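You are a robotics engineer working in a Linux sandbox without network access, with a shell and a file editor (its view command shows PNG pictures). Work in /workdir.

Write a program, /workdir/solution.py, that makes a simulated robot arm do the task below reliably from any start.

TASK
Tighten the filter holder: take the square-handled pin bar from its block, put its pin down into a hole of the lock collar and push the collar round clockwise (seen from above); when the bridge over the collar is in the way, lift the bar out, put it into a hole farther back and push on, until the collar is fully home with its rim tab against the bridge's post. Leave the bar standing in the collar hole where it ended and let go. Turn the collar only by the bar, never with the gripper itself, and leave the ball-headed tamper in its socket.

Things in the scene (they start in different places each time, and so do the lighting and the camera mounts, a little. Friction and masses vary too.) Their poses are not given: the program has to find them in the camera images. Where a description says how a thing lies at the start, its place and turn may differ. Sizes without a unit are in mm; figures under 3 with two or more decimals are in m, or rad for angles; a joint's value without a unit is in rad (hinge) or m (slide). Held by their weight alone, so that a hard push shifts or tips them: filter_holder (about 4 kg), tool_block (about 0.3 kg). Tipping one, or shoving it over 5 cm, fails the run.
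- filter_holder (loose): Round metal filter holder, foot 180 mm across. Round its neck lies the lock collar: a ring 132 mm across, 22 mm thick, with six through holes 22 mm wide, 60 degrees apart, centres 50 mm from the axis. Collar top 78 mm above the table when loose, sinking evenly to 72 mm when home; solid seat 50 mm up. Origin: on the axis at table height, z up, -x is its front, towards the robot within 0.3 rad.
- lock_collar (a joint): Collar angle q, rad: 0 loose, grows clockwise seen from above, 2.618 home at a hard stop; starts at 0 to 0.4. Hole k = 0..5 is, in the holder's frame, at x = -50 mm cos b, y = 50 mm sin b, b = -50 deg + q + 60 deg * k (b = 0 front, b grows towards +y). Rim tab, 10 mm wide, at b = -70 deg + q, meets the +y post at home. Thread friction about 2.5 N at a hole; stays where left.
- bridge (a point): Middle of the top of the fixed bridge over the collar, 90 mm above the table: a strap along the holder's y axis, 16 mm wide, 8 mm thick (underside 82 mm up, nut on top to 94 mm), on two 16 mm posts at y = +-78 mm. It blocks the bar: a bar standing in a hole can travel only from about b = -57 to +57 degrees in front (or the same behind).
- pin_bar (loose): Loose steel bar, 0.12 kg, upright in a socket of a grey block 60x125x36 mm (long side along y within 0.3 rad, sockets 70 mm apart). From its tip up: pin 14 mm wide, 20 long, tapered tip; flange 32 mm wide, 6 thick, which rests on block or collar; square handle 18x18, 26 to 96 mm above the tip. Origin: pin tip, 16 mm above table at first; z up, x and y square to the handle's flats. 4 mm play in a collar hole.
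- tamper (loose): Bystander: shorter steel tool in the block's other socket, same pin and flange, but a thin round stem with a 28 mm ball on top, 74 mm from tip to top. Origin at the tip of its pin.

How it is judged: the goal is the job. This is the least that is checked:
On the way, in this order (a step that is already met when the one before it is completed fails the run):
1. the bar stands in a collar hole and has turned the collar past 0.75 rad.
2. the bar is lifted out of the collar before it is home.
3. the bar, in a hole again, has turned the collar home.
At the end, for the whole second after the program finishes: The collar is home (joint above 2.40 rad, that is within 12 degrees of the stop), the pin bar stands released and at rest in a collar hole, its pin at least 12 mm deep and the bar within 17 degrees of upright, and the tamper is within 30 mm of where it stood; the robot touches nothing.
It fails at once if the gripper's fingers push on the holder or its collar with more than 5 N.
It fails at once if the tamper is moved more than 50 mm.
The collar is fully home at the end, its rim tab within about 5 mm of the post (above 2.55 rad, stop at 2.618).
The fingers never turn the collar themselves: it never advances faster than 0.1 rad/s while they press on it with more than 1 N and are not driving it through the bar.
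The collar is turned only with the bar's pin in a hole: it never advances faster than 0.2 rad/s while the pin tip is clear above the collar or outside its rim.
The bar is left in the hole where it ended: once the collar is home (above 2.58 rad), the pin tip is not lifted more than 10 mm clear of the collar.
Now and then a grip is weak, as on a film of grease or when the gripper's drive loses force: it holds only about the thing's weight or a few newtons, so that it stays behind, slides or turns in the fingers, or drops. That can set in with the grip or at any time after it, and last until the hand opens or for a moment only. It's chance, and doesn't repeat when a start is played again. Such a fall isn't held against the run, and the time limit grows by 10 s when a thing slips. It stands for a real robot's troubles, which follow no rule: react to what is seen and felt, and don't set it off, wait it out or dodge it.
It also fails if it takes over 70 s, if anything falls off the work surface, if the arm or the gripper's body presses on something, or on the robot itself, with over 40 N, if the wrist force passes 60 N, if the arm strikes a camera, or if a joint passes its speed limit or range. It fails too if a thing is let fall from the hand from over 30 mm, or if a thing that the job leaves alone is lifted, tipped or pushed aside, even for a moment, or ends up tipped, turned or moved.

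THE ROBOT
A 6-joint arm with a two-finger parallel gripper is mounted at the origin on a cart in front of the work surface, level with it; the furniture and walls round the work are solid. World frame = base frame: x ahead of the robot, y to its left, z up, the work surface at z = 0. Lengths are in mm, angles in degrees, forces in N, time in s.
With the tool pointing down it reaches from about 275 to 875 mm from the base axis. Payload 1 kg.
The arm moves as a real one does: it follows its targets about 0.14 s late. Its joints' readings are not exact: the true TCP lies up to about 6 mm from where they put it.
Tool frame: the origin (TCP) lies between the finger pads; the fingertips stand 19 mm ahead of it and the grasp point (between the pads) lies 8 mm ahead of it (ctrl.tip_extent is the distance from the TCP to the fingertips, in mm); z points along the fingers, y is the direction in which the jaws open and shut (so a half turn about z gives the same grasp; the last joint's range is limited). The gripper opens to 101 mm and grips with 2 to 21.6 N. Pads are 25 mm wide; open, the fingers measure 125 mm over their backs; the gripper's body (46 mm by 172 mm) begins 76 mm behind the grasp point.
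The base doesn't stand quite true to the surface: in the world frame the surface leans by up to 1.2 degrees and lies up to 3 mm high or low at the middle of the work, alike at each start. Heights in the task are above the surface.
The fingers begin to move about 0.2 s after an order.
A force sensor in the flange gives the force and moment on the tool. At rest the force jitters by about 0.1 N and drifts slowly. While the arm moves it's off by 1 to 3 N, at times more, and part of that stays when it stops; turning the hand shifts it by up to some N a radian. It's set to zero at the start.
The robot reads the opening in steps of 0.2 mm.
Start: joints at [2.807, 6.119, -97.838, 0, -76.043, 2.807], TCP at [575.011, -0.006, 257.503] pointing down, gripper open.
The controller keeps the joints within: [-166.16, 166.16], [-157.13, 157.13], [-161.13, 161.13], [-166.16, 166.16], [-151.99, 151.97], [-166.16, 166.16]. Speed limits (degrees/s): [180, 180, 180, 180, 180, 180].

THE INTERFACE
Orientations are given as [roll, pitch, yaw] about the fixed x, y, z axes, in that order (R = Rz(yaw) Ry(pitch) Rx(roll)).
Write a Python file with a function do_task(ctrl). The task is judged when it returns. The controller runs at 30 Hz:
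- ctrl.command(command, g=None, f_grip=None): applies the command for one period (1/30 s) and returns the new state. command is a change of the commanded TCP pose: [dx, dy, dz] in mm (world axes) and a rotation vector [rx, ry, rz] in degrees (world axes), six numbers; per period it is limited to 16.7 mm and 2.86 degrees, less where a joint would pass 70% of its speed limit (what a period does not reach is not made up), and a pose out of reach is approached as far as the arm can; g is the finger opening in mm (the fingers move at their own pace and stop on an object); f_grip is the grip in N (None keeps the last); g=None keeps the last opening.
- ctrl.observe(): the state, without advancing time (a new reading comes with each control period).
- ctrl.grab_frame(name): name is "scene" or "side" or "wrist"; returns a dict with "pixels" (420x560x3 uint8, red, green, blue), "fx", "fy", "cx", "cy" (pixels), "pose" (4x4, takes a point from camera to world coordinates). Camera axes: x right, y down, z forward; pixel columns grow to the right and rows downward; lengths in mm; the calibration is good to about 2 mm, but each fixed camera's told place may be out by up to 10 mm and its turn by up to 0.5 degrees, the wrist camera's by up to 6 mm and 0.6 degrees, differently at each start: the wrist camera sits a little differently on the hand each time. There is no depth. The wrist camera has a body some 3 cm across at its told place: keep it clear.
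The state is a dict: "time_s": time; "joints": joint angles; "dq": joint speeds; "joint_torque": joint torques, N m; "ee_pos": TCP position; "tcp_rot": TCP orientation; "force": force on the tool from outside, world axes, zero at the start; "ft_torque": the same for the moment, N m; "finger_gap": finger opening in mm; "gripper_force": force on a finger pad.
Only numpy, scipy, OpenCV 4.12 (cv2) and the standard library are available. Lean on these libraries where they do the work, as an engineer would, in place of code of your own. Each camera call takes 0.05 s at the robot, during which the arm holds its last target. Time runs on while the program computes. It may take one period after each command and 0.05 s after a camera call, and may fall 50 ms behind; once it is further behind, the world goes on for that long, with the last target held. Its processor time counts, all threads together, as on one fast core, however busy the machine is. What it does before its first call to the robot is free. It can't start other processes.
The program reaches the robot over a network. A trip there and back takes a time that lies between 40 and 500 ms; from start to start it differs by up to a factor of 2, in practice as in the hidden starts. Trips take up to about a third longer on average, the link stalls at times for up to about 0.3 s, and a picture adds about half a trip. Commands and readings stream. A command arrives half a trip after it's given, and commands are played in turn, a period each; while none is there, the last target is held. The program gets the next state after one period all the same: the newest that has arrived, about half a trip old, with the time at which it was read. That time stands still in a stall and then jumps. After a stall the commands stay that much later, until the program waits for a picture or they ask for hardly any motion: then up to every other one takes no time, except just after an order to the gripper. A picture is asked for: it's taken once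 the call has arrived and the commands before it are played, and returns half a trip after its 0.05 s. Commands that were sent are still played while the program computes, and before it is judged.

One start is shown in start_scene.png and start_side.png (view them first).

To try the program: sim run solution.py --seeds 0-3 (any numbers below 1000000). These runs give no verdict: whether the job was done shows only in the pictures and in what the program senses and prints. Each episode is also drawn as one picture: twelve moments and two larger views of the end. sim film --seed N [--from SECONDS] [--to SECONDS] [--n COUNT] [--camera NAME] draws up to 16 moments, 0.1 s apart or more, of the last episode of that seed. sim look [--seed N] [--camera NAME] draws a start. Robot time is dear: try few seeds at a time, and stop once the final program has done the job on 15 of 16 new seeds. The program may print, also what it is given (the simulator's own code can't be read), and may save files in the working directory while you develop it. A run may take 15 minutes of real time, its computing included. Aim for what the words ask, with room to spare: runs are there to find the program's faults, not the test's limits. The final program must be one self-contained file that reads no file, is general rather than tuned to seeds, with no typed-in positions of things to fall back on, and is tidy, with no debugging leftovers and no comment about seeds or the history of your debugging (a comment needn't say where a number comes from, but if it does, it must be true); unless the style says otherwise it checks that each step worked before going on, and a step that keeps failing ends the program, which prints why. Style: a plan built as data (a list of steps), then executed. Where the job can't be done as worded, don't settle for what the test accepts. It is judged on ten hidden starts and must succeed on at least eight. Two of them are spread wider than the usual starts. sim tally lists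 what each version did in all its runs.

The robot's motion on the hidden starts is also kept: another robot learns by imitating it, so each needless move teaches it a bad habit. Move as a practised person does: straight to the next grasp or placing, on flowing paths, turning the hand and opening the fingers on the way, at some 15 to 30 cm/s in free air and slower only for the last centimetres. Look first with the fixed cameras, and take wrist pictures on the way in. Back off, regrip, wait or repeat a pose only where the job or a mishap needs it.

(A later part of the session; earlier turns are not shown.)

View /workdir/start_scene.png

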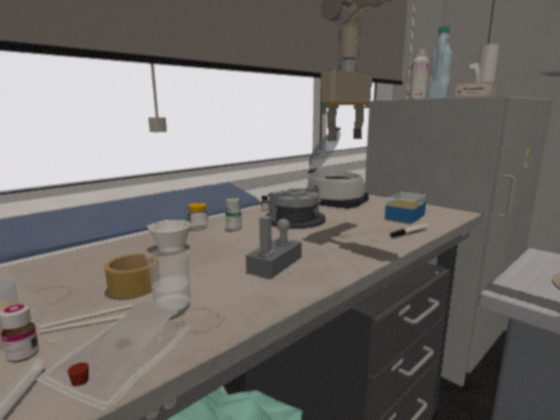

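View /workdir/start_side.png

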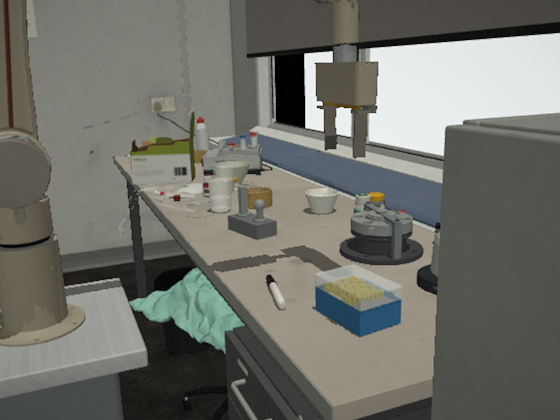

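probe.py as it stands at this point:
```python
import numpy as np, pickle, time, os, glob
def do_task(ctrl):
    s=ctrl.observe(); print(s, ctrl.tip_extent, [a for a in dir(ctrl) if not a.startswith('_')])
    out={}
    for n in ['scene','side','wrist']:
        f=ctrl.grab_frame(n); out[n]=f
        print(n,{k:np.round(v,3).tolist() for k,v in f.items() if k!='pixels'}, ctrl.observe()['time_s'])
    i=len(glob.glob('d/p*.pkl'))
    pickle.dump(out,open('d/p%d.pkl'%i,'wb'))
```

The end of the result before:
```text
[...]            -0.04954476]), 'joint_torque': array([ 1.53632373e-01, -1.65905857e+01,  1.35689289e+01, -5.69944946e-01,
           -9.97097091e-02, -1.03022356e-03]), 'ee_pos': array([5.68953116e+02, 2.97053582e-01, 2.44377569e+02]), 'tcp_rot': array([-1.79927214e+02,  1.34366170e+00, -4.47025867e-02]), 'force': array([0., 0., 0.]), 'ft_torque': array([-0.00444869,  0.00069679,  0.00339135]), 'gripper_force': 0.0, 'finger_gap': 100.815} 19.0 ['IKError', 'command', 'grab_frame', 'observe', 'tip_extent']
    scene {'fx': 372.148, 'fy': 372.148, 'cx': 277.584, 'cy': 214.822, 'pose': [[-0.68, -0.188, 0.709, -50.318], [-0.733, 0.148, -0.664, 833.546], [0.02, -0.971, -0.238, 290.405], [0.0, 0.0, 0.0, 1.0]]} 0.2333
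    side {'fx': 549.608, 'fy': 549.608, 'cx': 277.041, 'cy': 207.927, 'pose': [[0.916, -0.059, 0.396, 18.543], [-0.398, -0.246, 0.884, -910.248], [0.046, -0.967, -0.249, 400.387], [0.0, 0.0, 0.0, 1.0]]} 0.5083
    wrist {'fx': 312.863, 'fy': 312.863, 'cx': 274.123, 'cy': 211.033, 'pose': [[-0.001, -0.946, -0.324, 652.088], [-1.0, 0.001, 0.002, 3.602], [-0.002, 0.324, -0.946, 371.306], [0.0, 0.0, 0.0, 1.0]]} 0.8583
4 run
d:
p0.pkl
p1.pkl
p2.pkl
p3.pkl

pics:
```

```bash
cd /workdir; cat > v.py <<'E'
import pickle,cv2,numpy as np
rows=[]
for i in range(4):
    d=pickle.load(open(f'd/p{i}.pkl','rb'))
    rows.append(np.hstack([d[n]['pixels'][...,::-1] for n in ['scene','side','wrist']]))
cv2.imwrite('o.png',np.vstack(rows))
E
python3 v.py; ls pics
```

View /workdir/o.png

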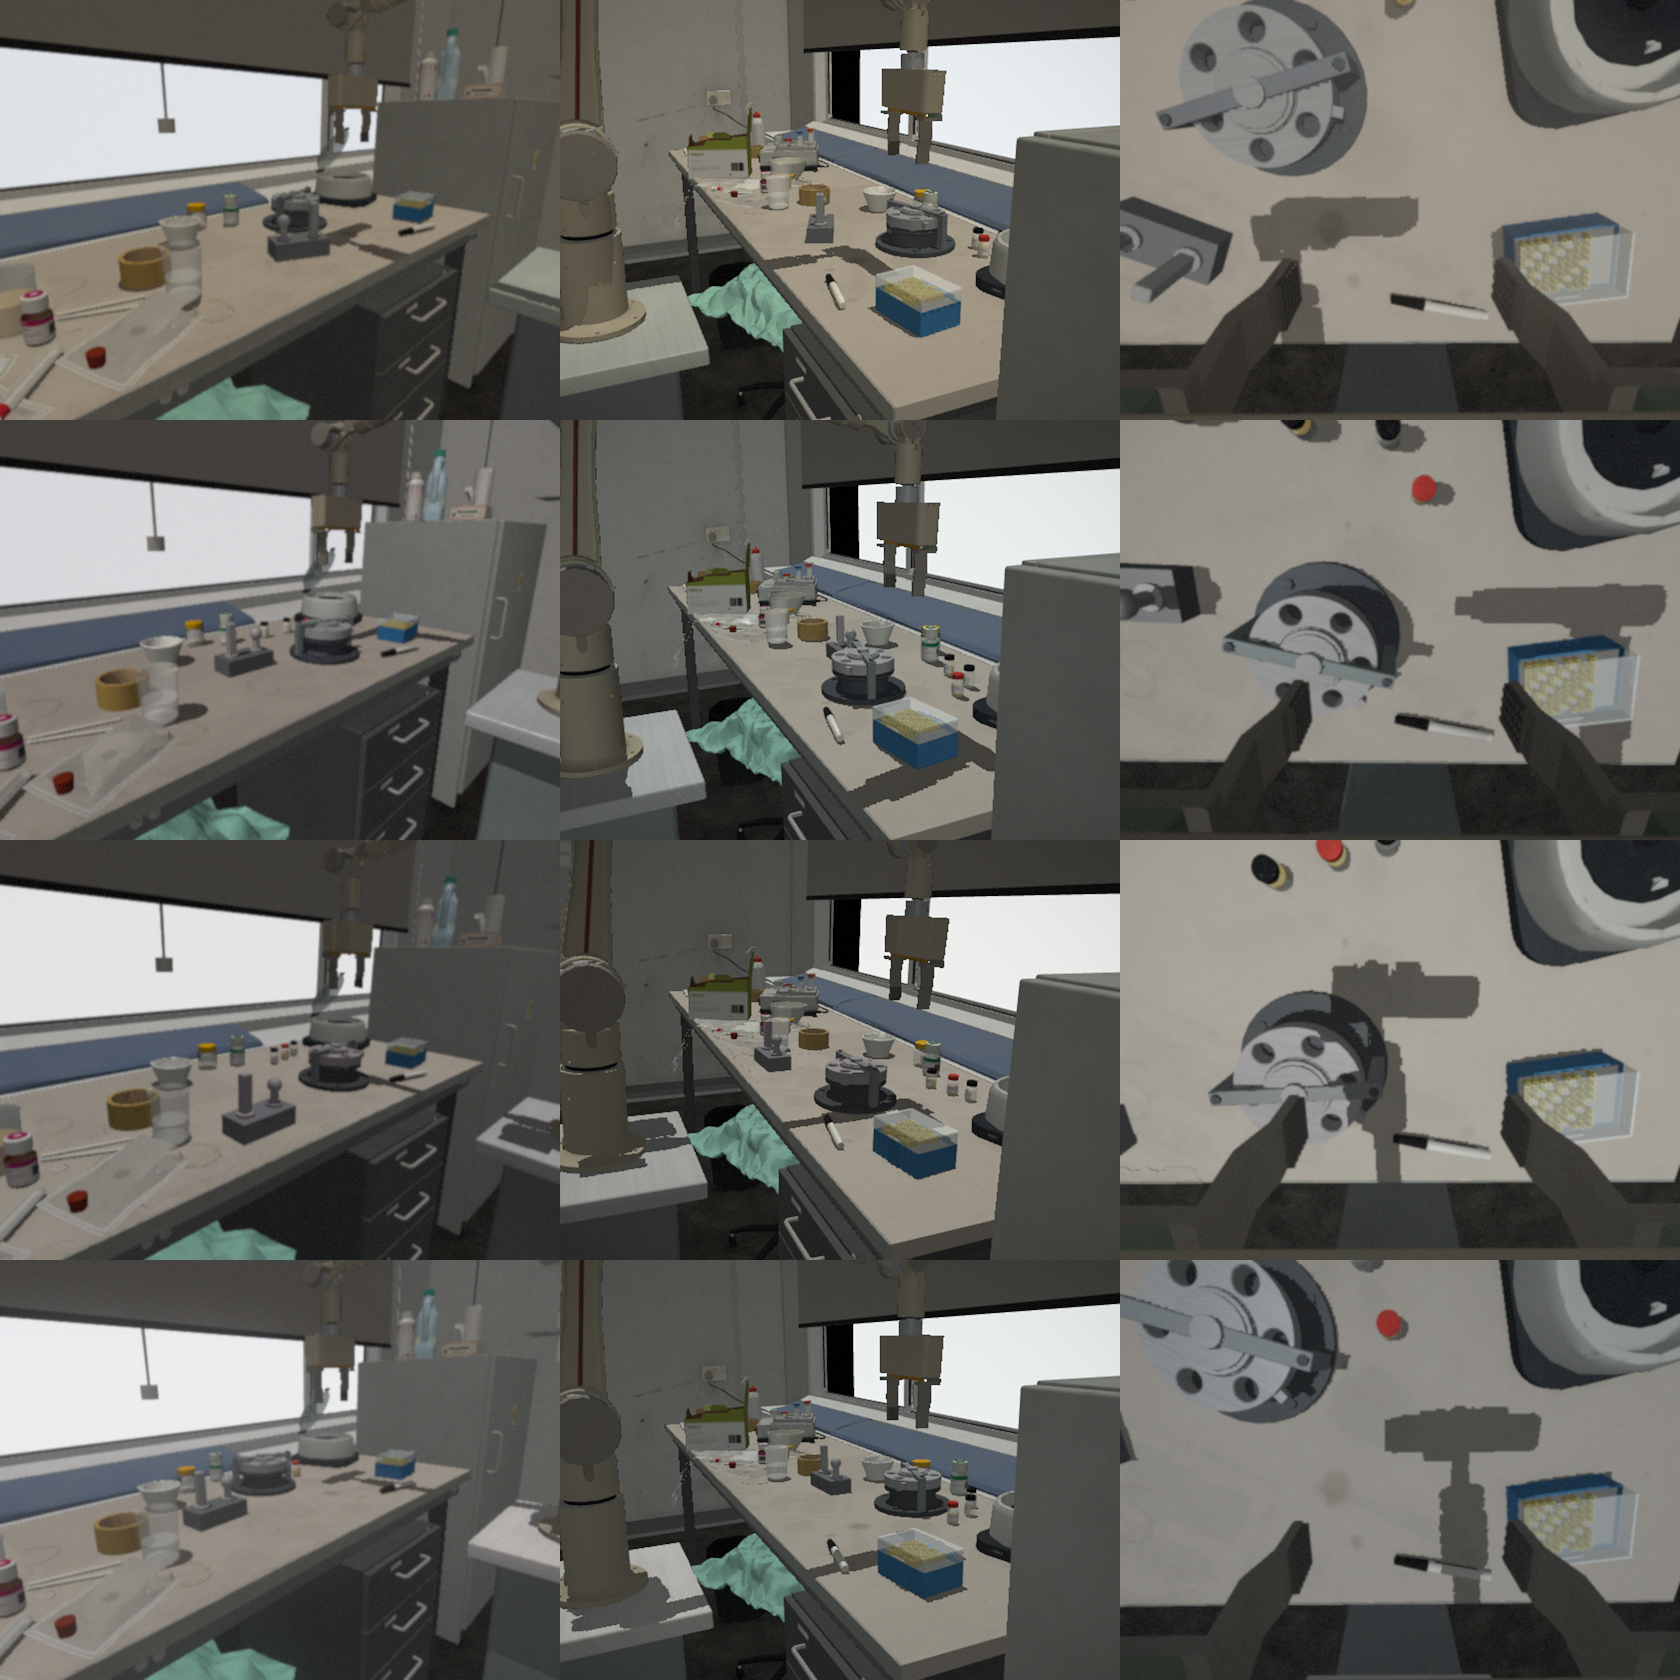

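```bash
cd /workdir; cat > t.py <<'E'
import pickle,numpy as np,cv2
def bp(f,u,v,z):
    d=f['pose'][:3,:3]@np.array([(u-f['cx'])/f['fx'],(v-f['cy'])/f['fy'],1]);o=f['pose'][:3,3]
    return (o+d*(z-o[2])/d[2]).round(1)
d=pickle.load(open('d/p0.pkl','rb'))
print(bp(d['wrist'],128,92,94),bp(d['wrist'],22,293,112),bp(d['wrist'],10,238,40))
im=[cv2.resize(d['side']['pixels'][170:270,230:410,::-1],None,fx=6,fy=6,interpolation=cv2.INTER_CUBIC),cv2.resize(d['scene']['pixels'][170:270,210:390,::-1],None,fx=6,fy=6,interpolation=cv2.INTER_CUBIC)]
cv2.imwrite('o.png',np.vstack(im))
E
python3 t.py
```

View /workdir/o.png

```text
[661.5 125.2  94. ] [479.9 247.3 112. ] [505.9 309.4  40. ]
```

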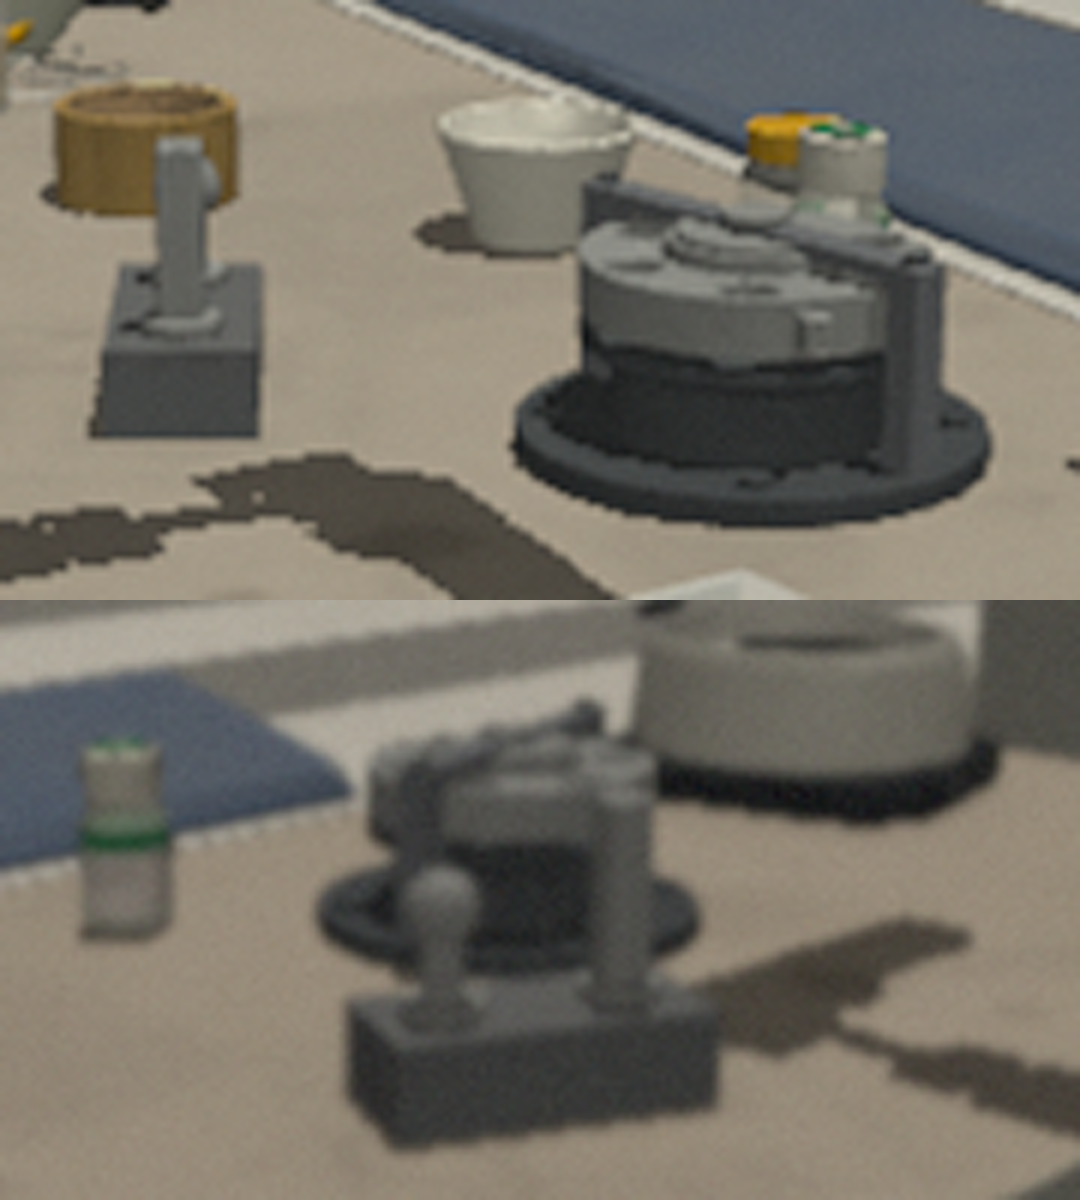

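```bash
cd /workdir; cat > probe2.py <<'E'
import numpy as np, pickle
from scipy.spatial.transform import Rotation as Ro
def do_task(ctrl):
    cur=np.array([575.011,-0.006,257.503,0.]); log=[]; fr=[]
    def step(d,g=None):
        s=ctrl.command([d[0],d[1],d[2],0,0,d[3]],g=g); cur[:]+=d; log.append((cur.copy(),s))
    def go(p,T,g=None):
        p0=cur.copy(); n=int(T*30)
        for i in range(1,n+1):
            t=i/n; s=t**3*(10-15*t+6*t*t); step(p0+(np.array(p)-p0)*s-cur,g)
    def wait(T,g=None):
        for i in range(int(T*30)): step(np.zeros(4),g)
    def pic(n='wrist'):
        f=ctrl.grab_frame(n); fr.append((n,f,ctrl.observe(),cur.copy()))
    wait(1.5); pic(); pic('side'); pic('scene')
    go([480,247,180,0],1.5,60); pic(); wait(1); pic()
    go([480,247,150,0],.7); wait(.7); pic()
    go([480,247,170,45],1.2); wait(.7); pic(); pic('side'); pic('scene')
    go([610,125,180,0],1.5,18); pic(); wait(1); pic()
    go([630,85,170,50],1.2); wait(.7); pic()
    go([630,165,170,-50],2); wait(.7); pic(); pic('side'); pic('scene')
    go([610,125,135,0],1.2); wait(.7); pic()
    pickle.dump((log,fr),open('d/e0.pkl','wb'))
E
sim run probe2.py --seeds 0; cat > t.py <<'E'
import pickle,numpy as np,cv2
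np.set_printoptions(precision=2,suppress=True,linewidth=200)
log,fr=pickle.load(open('d/e0.pkl','rb'))
for c,s in log[:200:4]: print(round(s['time_s'],2),c,s['ee_pos'],s['tcp_rot'],s['force'],s['finger_gap'])
from scipy.spatial.transform import Rotation as Ro
W=[]
for n,f,s,c in fr:
    if n=='wrist':
        T=np.eye(4);T[:3,:3]=Ro.from_euler('xyz',s['tcp_rot'],degrees=True).as_matrix();T[:3,3]=s['ee_pos']
        X=np.linalg.inv(T)@f['pose']
        print(s['time_s'],c,s['ee_pos'],s['tcp_rot'],X[:3,3],Ro.from_matrix(X[:3,:3]).as_euler('xyz',degrees=True),s['force'])
        W.append(f['pixels'][...,::-1])
W=W[1:]+[W[0]]*3
cv2.imwrite('o.png',np.vstack([np.hstack(W[i*3:i*3+3]) for i in range(3)]))
E
python3 t.py; ls pics
```

View /workdir/o.png

```text
seed 0: ran (23.59 s)
  peaks (forces smoothed over 0.04 s; joint_speed as a share of its limit): {'wrist_N': 1.14, 'joint_speed': 0.51}
seed 0 drawn, picture: /workdir/pics/film_5_0.png
1 run
0.0 [575.01  -0.01 257.5    0.  ] [568.96   0.29 244.39] [-179.93    1.34   -0.04] [0. 0. 0.] 100.815
0.05 [575.01  -0.01 257.5    0.  ] [568.5    0.38 243.59] [-179.92    1.44   -0.05] [ 0.4  -0.02 -0.3 ] 100.815
0.2 [575.01  -0.01 257.5    0.  ] [569.09   0.35 244.68] [-179.93    1.31   -0.04] [-0.68  0.22 -0.02] 100.815
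0.31 [575.01  -0.01 257.5    0.  ] [568.53   0.31 243.63] [-179.92    1.44   -0.05] [-0.4  -0.42 -0.54] 100.815
0.44 [575.01  -0.01 257.5    0.  ] [569.02   0.36 244.53] [-179.92    1.33   -0.04] [-0.37 -0.31  0.19] 100.815
0.6 [575.01  -0.01 257.5    0.  ] [568.87   0.35 244.25] [-179.92    1.36   -0.04] [-0.43 -0.14 -0.49] 100.815
0.72 [575.01  -0.01 257.5    0.  ] [568.76   0.35 244.06] [-179.92    1.38   -0.04] [-0.42 -0.01 -0.57] 100.815
0.84 [575.01  -0.01 257.5    0.  ] [568.91   0.32 244.33] [-179.93    1.35   -0.04] [-0.01  0.02 -0.25] 100.815
0.97 [575.01  -0.01 257.5    0.  ] [568.69   0.33 243.93] [-179.92    1.4    -0.05] [-0.24 -0.26 -0.56] 100.815
1.13 [575.01  -0.01 257.5    0.  ] [568.93   0.33 244.38] [-179.92    1.35   -0.04] [ 0.28  0.31 -0.24] 100.815
1.25 [575.01  -0.01 257.5    0.  ] [568.7    0.35 243.94] [-179.92    1.4    -0.04] [ 0.03  0.13 -0.45] 100.815
1.38 [575.01  -0.01 257.5    0.  ] [568.89   0.34 244.3 ] [-179.92    1.36   -0.04] [ 0.07  0.3  -0.22] 100.815
2.67 [574.43   1.51 257.03   0.  ] [568.81   0.34 244.15] [-179.92    1.37   -0.04] [ 0.02  0.52 -0.84] 100.815
2.81 [570.99  10.43 254.23   0.  ] [568.8    0.35 244.12] [-179.92    1.38   -0.04] [-0.04  0.39 -0.73] 100.815
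2.91 [563.43  30.1  248.06   0.  ] [568.82   0.35 244.15] [-179.92    1.37   -0.04] [ 0.04  0.02 -0.66] 100.815
3.05 [551.84  60.23 238.6    0.  ] [568.89   1.97 245.65] [-179.99    1.17   -0.11] [ 0.04 -0.82 -0.58] 94.875
3.17 [537.32  97.98 226.76   0.  ] [569.77   9.78 250.3 ] [179.98   0.37  -0.11] [-0.24 -0.75 -0.53] 79.36500000000001
3.36 [521.58 138.89 213.92   0.  ] [559.27  40.17 243.92] [-179.99    0.11   -0.07] [-0.18 -2.02 -0.64] 60.72
3.45 [506.58 177.89 201.69   0.  ] [551.27  61.72 237.69] [-179.99    0.06   -0.04] [-0.49 -0.52  1.42] 60.06
3.62 [494.13 210.27 191.52   0.  ] [533.25 108.89 223.2 ] [-179.98    0.07    0.01] [-0.69 -0.75 -1.73] 60.06
3.74 [485.5  232.69 184.49   0.  ] [518.63 146.56 211.49] [-179.94    0.09    0.12] [-0.69 -0.03 -0.52] 60.06
3.89 [481.1  244.15 180.89   0.  ] [504.59 182.97 200.74] [-179.95   -0.01    0.07] [ 0.65  0.11 -1.14] 60.06
4.0 [480.01 246.97 180.01   0.  ] [494.69 207.67 192.97] [-179.95    0.03    0.12] [-1.41  0.97 -0.58] 60.06
4.54 [480. 247. 180.   0.] [480.   246.3  179.95] [179.99   0.02  -0.04] [-0.26 -0.13 -0.3 ] 60.06
4.69 [480. 247. 180.   0.] [479.97 246.4  179.81] [179.98   0.02  -0.05] [-0.39 -0.27 -0.2 ] 60.06
4.82 [480. 247. 180.   0.] [479.9  246.55 179.76] [179.98   0.02  -0.03] [-0.26 -0.16 -0.38] 60.06
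4.93 [480. 247. 180.   0.] [479.83 246.68 179.71] [179.98   0.03  -0.02] [-0.16  0.05 -0.31] 60.06
5.08 [480. 247. 180.   0.] [479.77 246.78 179.7 ] [179.98   0.03  -0.01] [-0.27 -0.21 -0.28] 60.06
5.22 [480. 247. 180.   0.] [479.87 246.88 179.82] [179.99   0.02  -0.  ] [-0.3  -0.47 -0.01] 60.06
5.36 [480. 247. 180.   0.] [479.96 246.96 179.94] [179.99   0.     0.  ] [-0.39 -0.15 -0.02] 60.06
5.84 [480.   247.   179.97   0.  ] [480.   246.99 180.  ] [179.99  -0.     0.  ] [-0.09 -0.37 -0.24] 60.06
5.96 [480.   247.   177.26   0.  ] [480.   246.99 179.99] [179.99   0.     0.  ] [-0.48 -0.05 -0.54] 60.06
6.08 [480.   247.   168.96   0.  ] [480.   246.99 179.99] [179.99  -0.     0.  ] [-0.41 -0.35 -0.18] 60.06
6.24 [480.   247.   158.55   0.  ] [480.62 247.35 179.5 ] [-179.96   -0.09    0.  ] [-0.68 -0.18 -0.18] 60.06
6.38 [480.   247.   151.53   0.  ] [481.1  247.61 175.79] [-179.92   -0.15    0.01] [-0.19 -0.1   0.53] 60.06
6.51 [480. 247. 150.   0.] [480.56 247.28 167.09] [-179.97   -0.06    0.  ] [-1.72 -0.34 -0.08] 60.06
6.65 [480. 247. 150.   0.] [479.66 246.81 156.18] [179.95   0.08  -0.  ] [ 0.36  0.02 -0.41] 60.06
6.78 [480. 247. 150.   0.] [479.6  246.78 150.96] [179.95   0.09  -0.  ] [-0.73  0.14 -0.28] 60.06
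6.9 [480. 247. 150.   0.] [480.07 247.05 150.4 ] [180.  -0.   0.] [-0.75  0.23  0.59] 60.06
7.05 [480. 247. 150.   0.] [480.22 247.13 150.37] [-179.98   -0.03    0.  ] [-0.46  0.09  0.15] 60.06
7.17 [480. 247. 150.   0.] [480.15 247.09 150.29] [-179.99   -0.03    0.  ] [-0.52  0.49  0.23] 60.06
7.67 [480.   247.   150.1    0.23] [480.   247.02 150.01] [-180.   -0.   -0.] [-0.29  0.32  0.02] 60.06
7.78 [480.   247.   151.07   2.42] [480.   247.01 150.  ] [-180.   -0.   -0.] [-0.13  0.38 -0.39] 60.06
7.93 [480.   247.   153.41   7.67] [480.   247.01 150.  ] [-180.     -0.      0.04] [-0.01  0.58 -0.12] 60.06
8.07 [480.   247.   156.93  15.6 ] [479.92 246.97 150.01] [179.99   0.02   1.06] [-0.04  1.   -0.11] 60.06
8.21 [480.   247.   161.04  24.84] [479.19 246.55 150.34] [179.93   0.14   4.34] [-1.96  0.81  0.53] 60.06
8.32 [480.   247.   164.95  33.63] [478.8  246.33 152.15] [179.93   0.2    9.5 ] [-1.67 -1.33  0.4 ] 60.06
8.47 [480.   247.   167.93  40.34] [478.91 246.39 156.3 ] [179.96   0.18  18.42] [-3.95 -0.15 -0.01] 60.06
8.6 [480.   247.   169.57  44.03] [478.9  246.39 159.88] [179.99   0.19  26.48] [-4.18 -0.92 -1.26] 60.06
8.68 [480.   247.   170.    44.99] [478.96 246.4  162.28] [-180.      0.18   31.69] [-5.36 -0.97 -1.41] 60.06
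1.7583 [575.01  -0.01 257.5    0.  ] [568.85   0.35 244.2 ] [-179.92    1.37   -0.04] [  80.19   -3.5  -129.07] [-17.55  -0.01  90.03] [ 0.18  0.38 -0.67]
4.4583 [480. 247. 180.   0.] [479.98 246.2  180.08] [179.99   0.02  -0.01] [  80.75   -1.63 -129.96] [-17.57  -0.05  89.93] [-0.11 -0.06 -0.54]
5.8083 [480. 247. 180.   0.] [480.   246.99 180.  ] [179.99  -0.     0.  ] [  80.18   -3.5  -129.02] [-17.55  -0.01  90.03] [-0.24  0.09 -0.41]
7.5667 [480. 247. 150.   0.] [480.02 247.02 150.03] [-180.   -0.   -0.] [  80.18   -3.5  -129.07] [-17.55  -0.01  90.03] [-0.24  0.22  0.06]
9.8583 [480. 247. 170.  45.] [479.97 247.02 169.98] [-180.    0.   45.] [  80.17   -3.5  -129.01] [-17.56  -0.01  90.03] [-7.78 -1.58 -0.59]
12.4833 [610. 125. 180.   0.] [609.63 125.34 179.7 ] [179.99   0.03   0.11] [  78.96   -4.85 -127.92] [-17.62   0.01  89.55] [-0.37  0.61 -0.09]
13.85 [610. 125. 180.   0.] [609.98 124.97 180.02] [180.   0.  -0.] [  80.18   -3.51 -129.02] [-17.55  -0.01  90.03] [-0.12  0.45 -0.27]
16.1083 [630.  85. 170.  50.] [630.    85.07 169.95] [-180.      0.     50.01] [  80.17   -3.49 -129.03] [-17.55  -0.01  90.03] [-8.28 -1.62 -0.52]
19.1667 [630. 165. 170. -50.] [629.99 165.02 169.99] [-180.      0.01  -47.87] [  80.2    -3.49 -129.04] [-17.55  -0.01  90.03] [ 6.63 -4.6  -0.05]
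22.15 [610. 125. 135.   0.] [610.02 124.98 135.02] [180.    -0.     2.14] [  80.2    -3.52 -129.06] [-17.55  -0.01  90.03] [-0.5   1.   -0.26]
film_5_0.png
```

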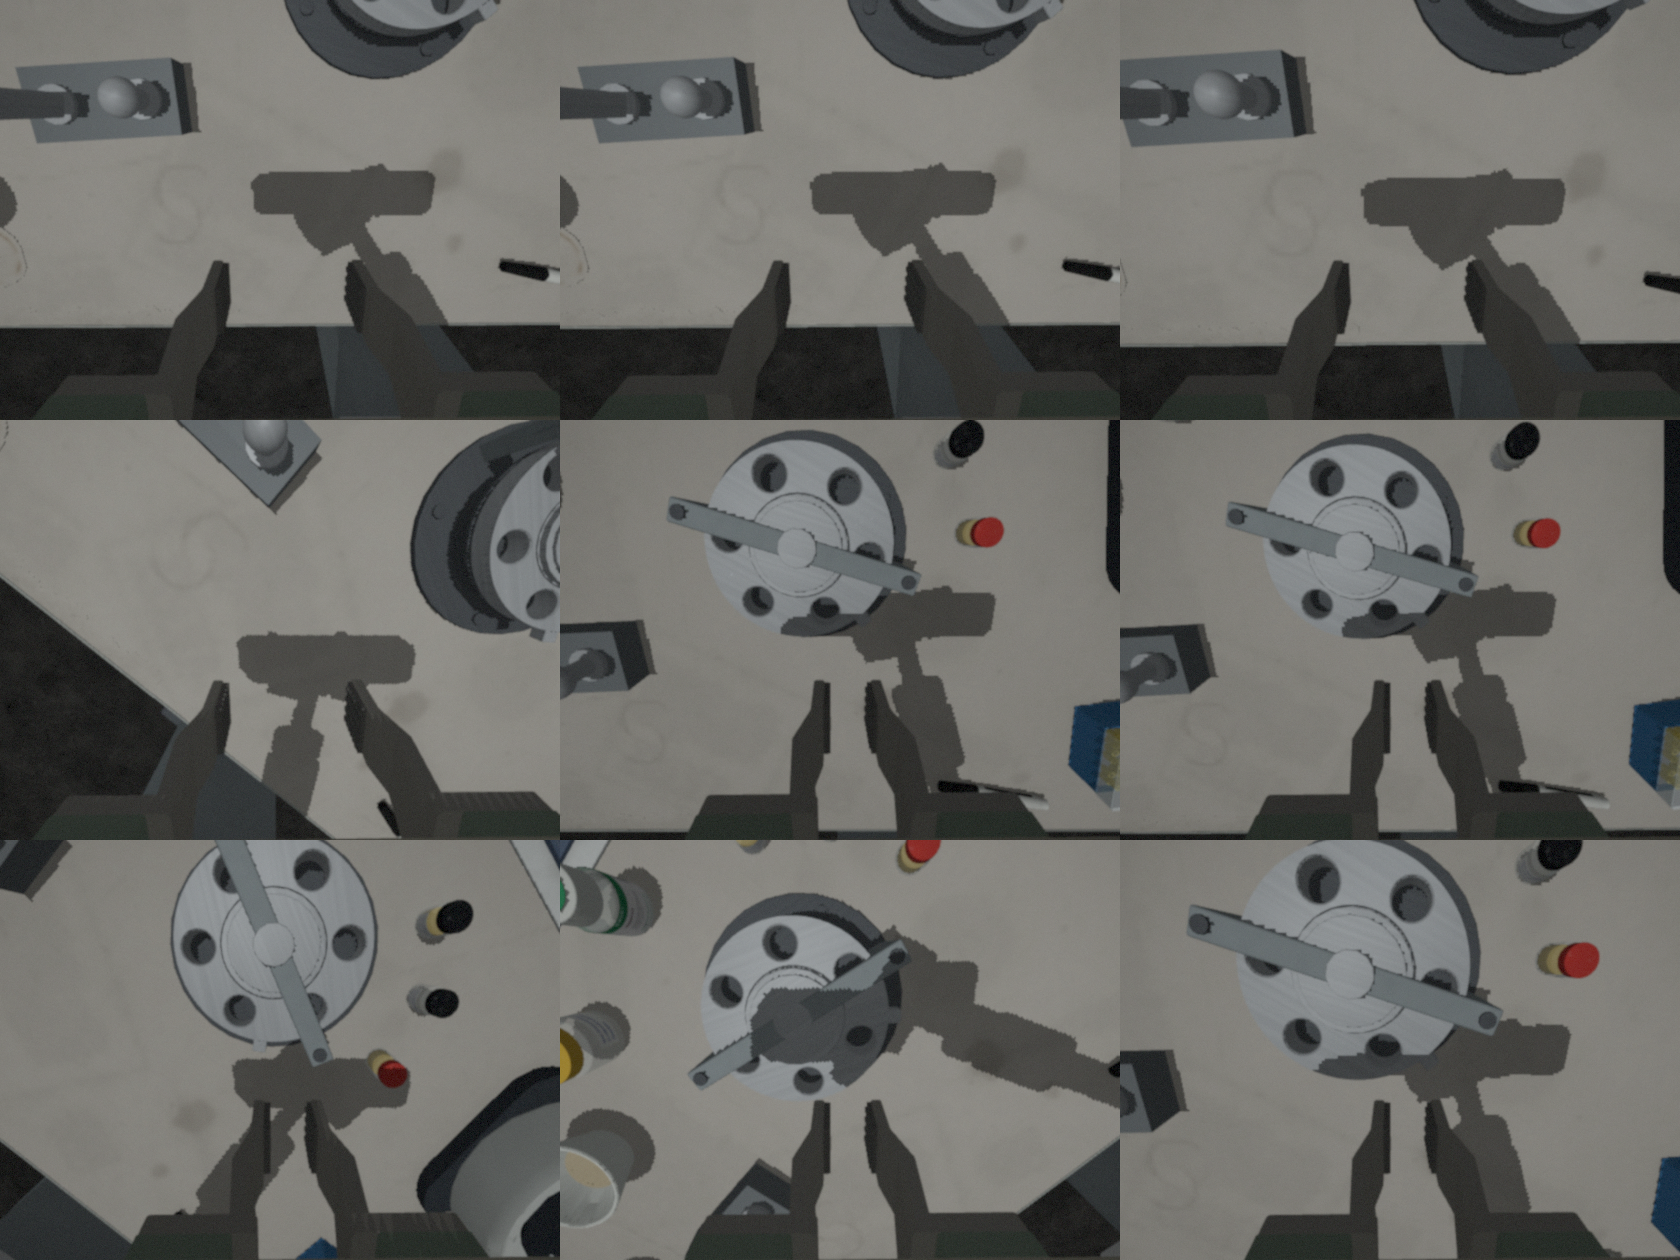

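```bash
cd /workdir; cat > probe.py <<'E'
import numpy as np, pickle
def do_task(ctrl):
    out={}
    for n in ['scene','side','wrist']:
        out[n]=ctrl.grab_frame(n)
    out['s']=ctrl.observe()
    name='d/s%d.pkl'%int(abs(out['side']['pose'][1,3]*1e4)%1e5); print(name,out['s']['time_s'])
    pickle.dump(out,open(name,'wb'))
E
sim run probe.py --seeds 4-19 | grep -E "d/s"; cat > t.py <<'E'
import pickle,numpy as np,cv2
log,fr=pickle.load(open('d/e0.pkl','rb'))
W=[f['pixels'][...,::-1] for n,f,s,c in fr if n=='wrist']
z=lambda im,x,y,w,h,k:cv2.resize(np.clip(im[y:y+h,x:x+w]*1.7,0,255).astype(np.uint8),None,fx=k,fy=k,interpolation=cv2.INTER_CUBIC)
cv2.imwrite('o.png',np.vstack([z(W[0],120,240,340,110,5),z(W[2],120,240,340,110,5),z(W[6],120,240,340,110,5)]))
cv2.imwrite('o2.png',z(W[9],50,0,360,260,4))
E
python3 t.py
```

View /workdir/o.png

View /workdir/o2.png

```text
    d/s70450.pkl 0.925
    d/s76079.pkl 0.7583
    d/s28006.pkl 0.675
    d/s84877.pkl 1.075
    d/s56566.pkl 0.9333
    d/s907.pkl 0.6917
    d/s79672.pkl 0.9
    d/s46862.pkl 0.7
    d/s7134.pkl 1.05
    d/s93538.pkl 1.1167
    d/s72712.pkl 0.85
    d/s61269.pkl 0.8833
    d/s18685.pkl 1.0083
    d/s8906.pkl 1.05
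    d/s14764.pkl 1.075
    d/s64517.pkl 0.9667
```

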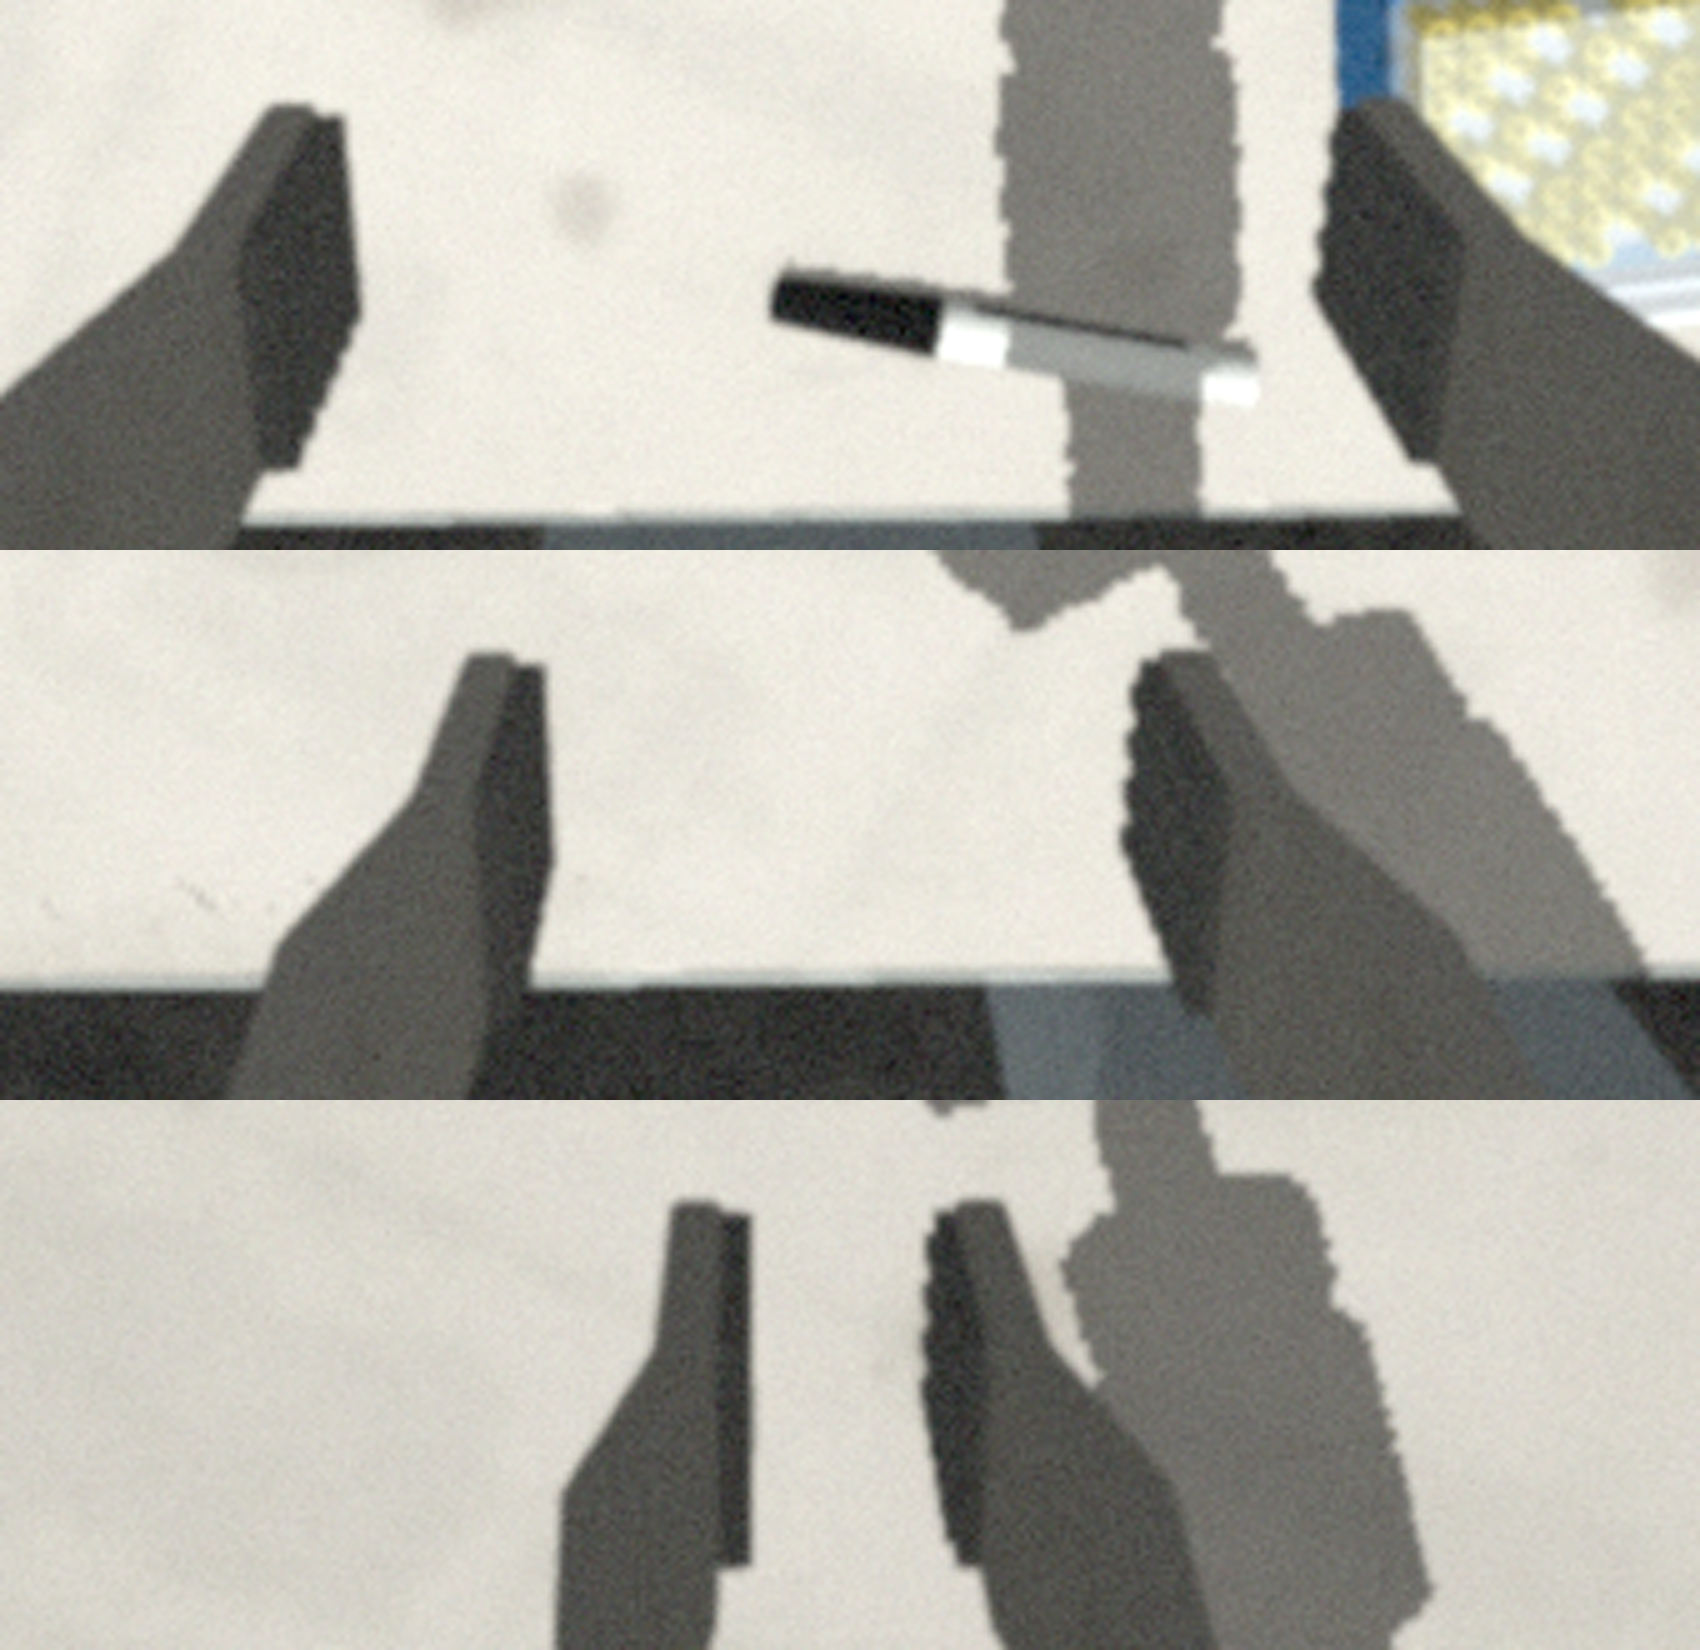

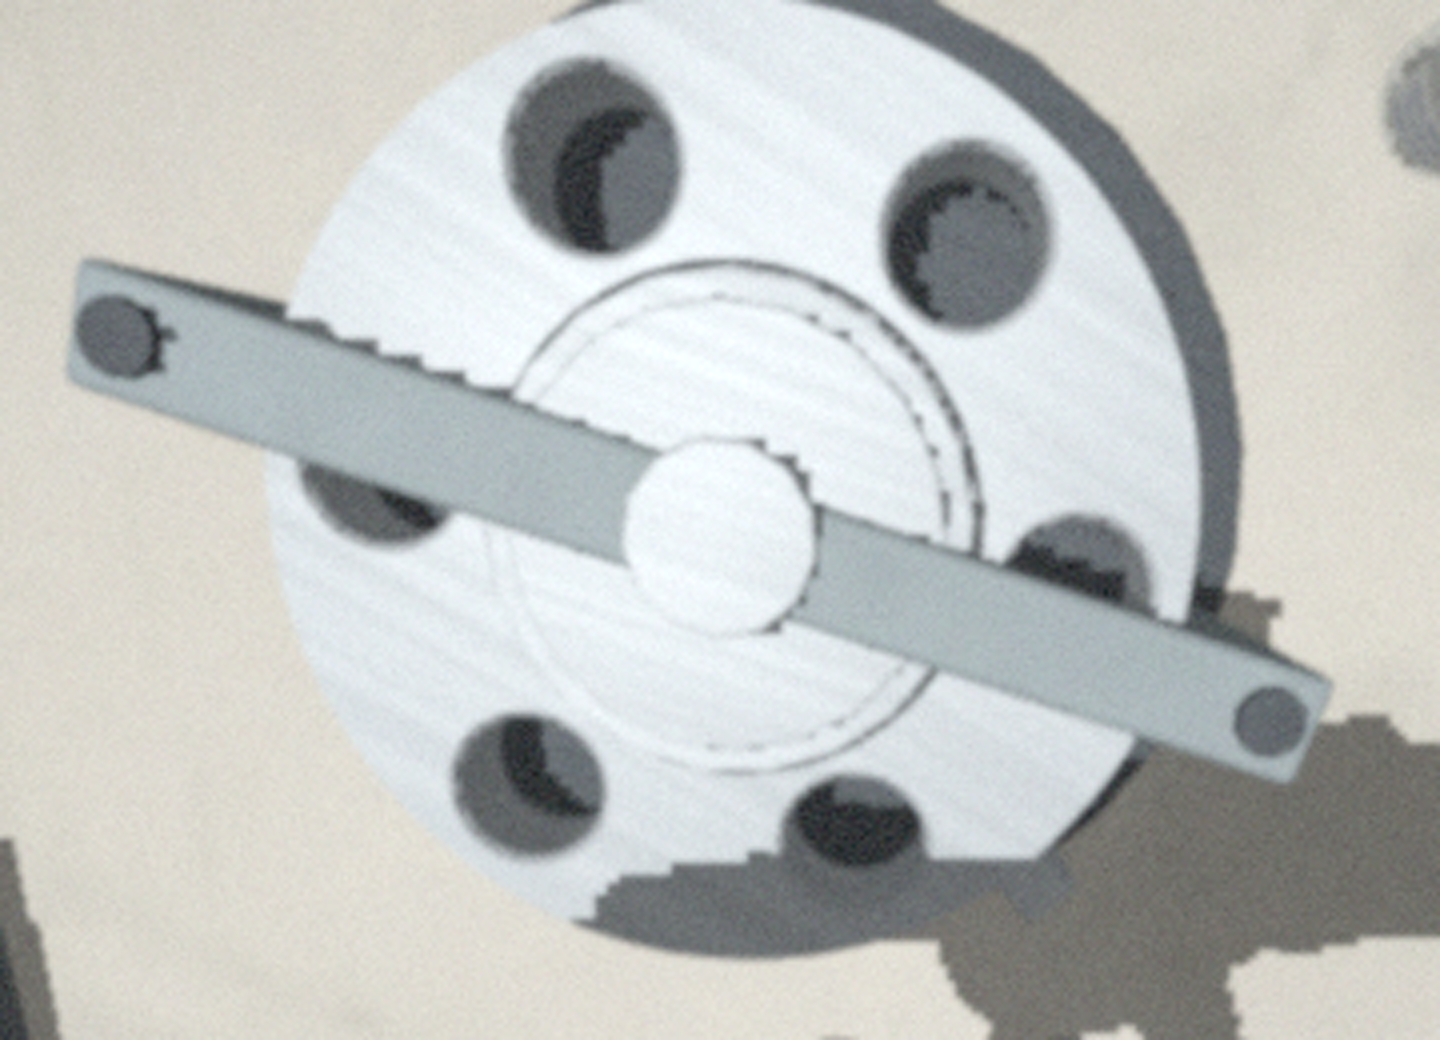

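```bash
cd /workdir; cat > t.py <<'E'
import pickle,numpy as np,cv2,glob
F=sorted(glob.glob('d/s*.pkl'))
T=[]
for p in F:
    d=pickle.load(open(p,'rb'))
    t=np.hstack([d['scene']['pixels'][150:330,130:430],d['side']['pixels'][140:320,170:470],cv2.resize(d['wrist']['pixels'],(240,180))])[...,::-1].copy()
    cv2.putText(t,p,(3,14),0,.5,(0,255,255));T.append(t)
cv2.imwrite('o.png',np.vstack([np.hstack(T[i*2:i*2+2]) for i in range(8)]))
E
python3 t.py
```

View /workdir/o.png

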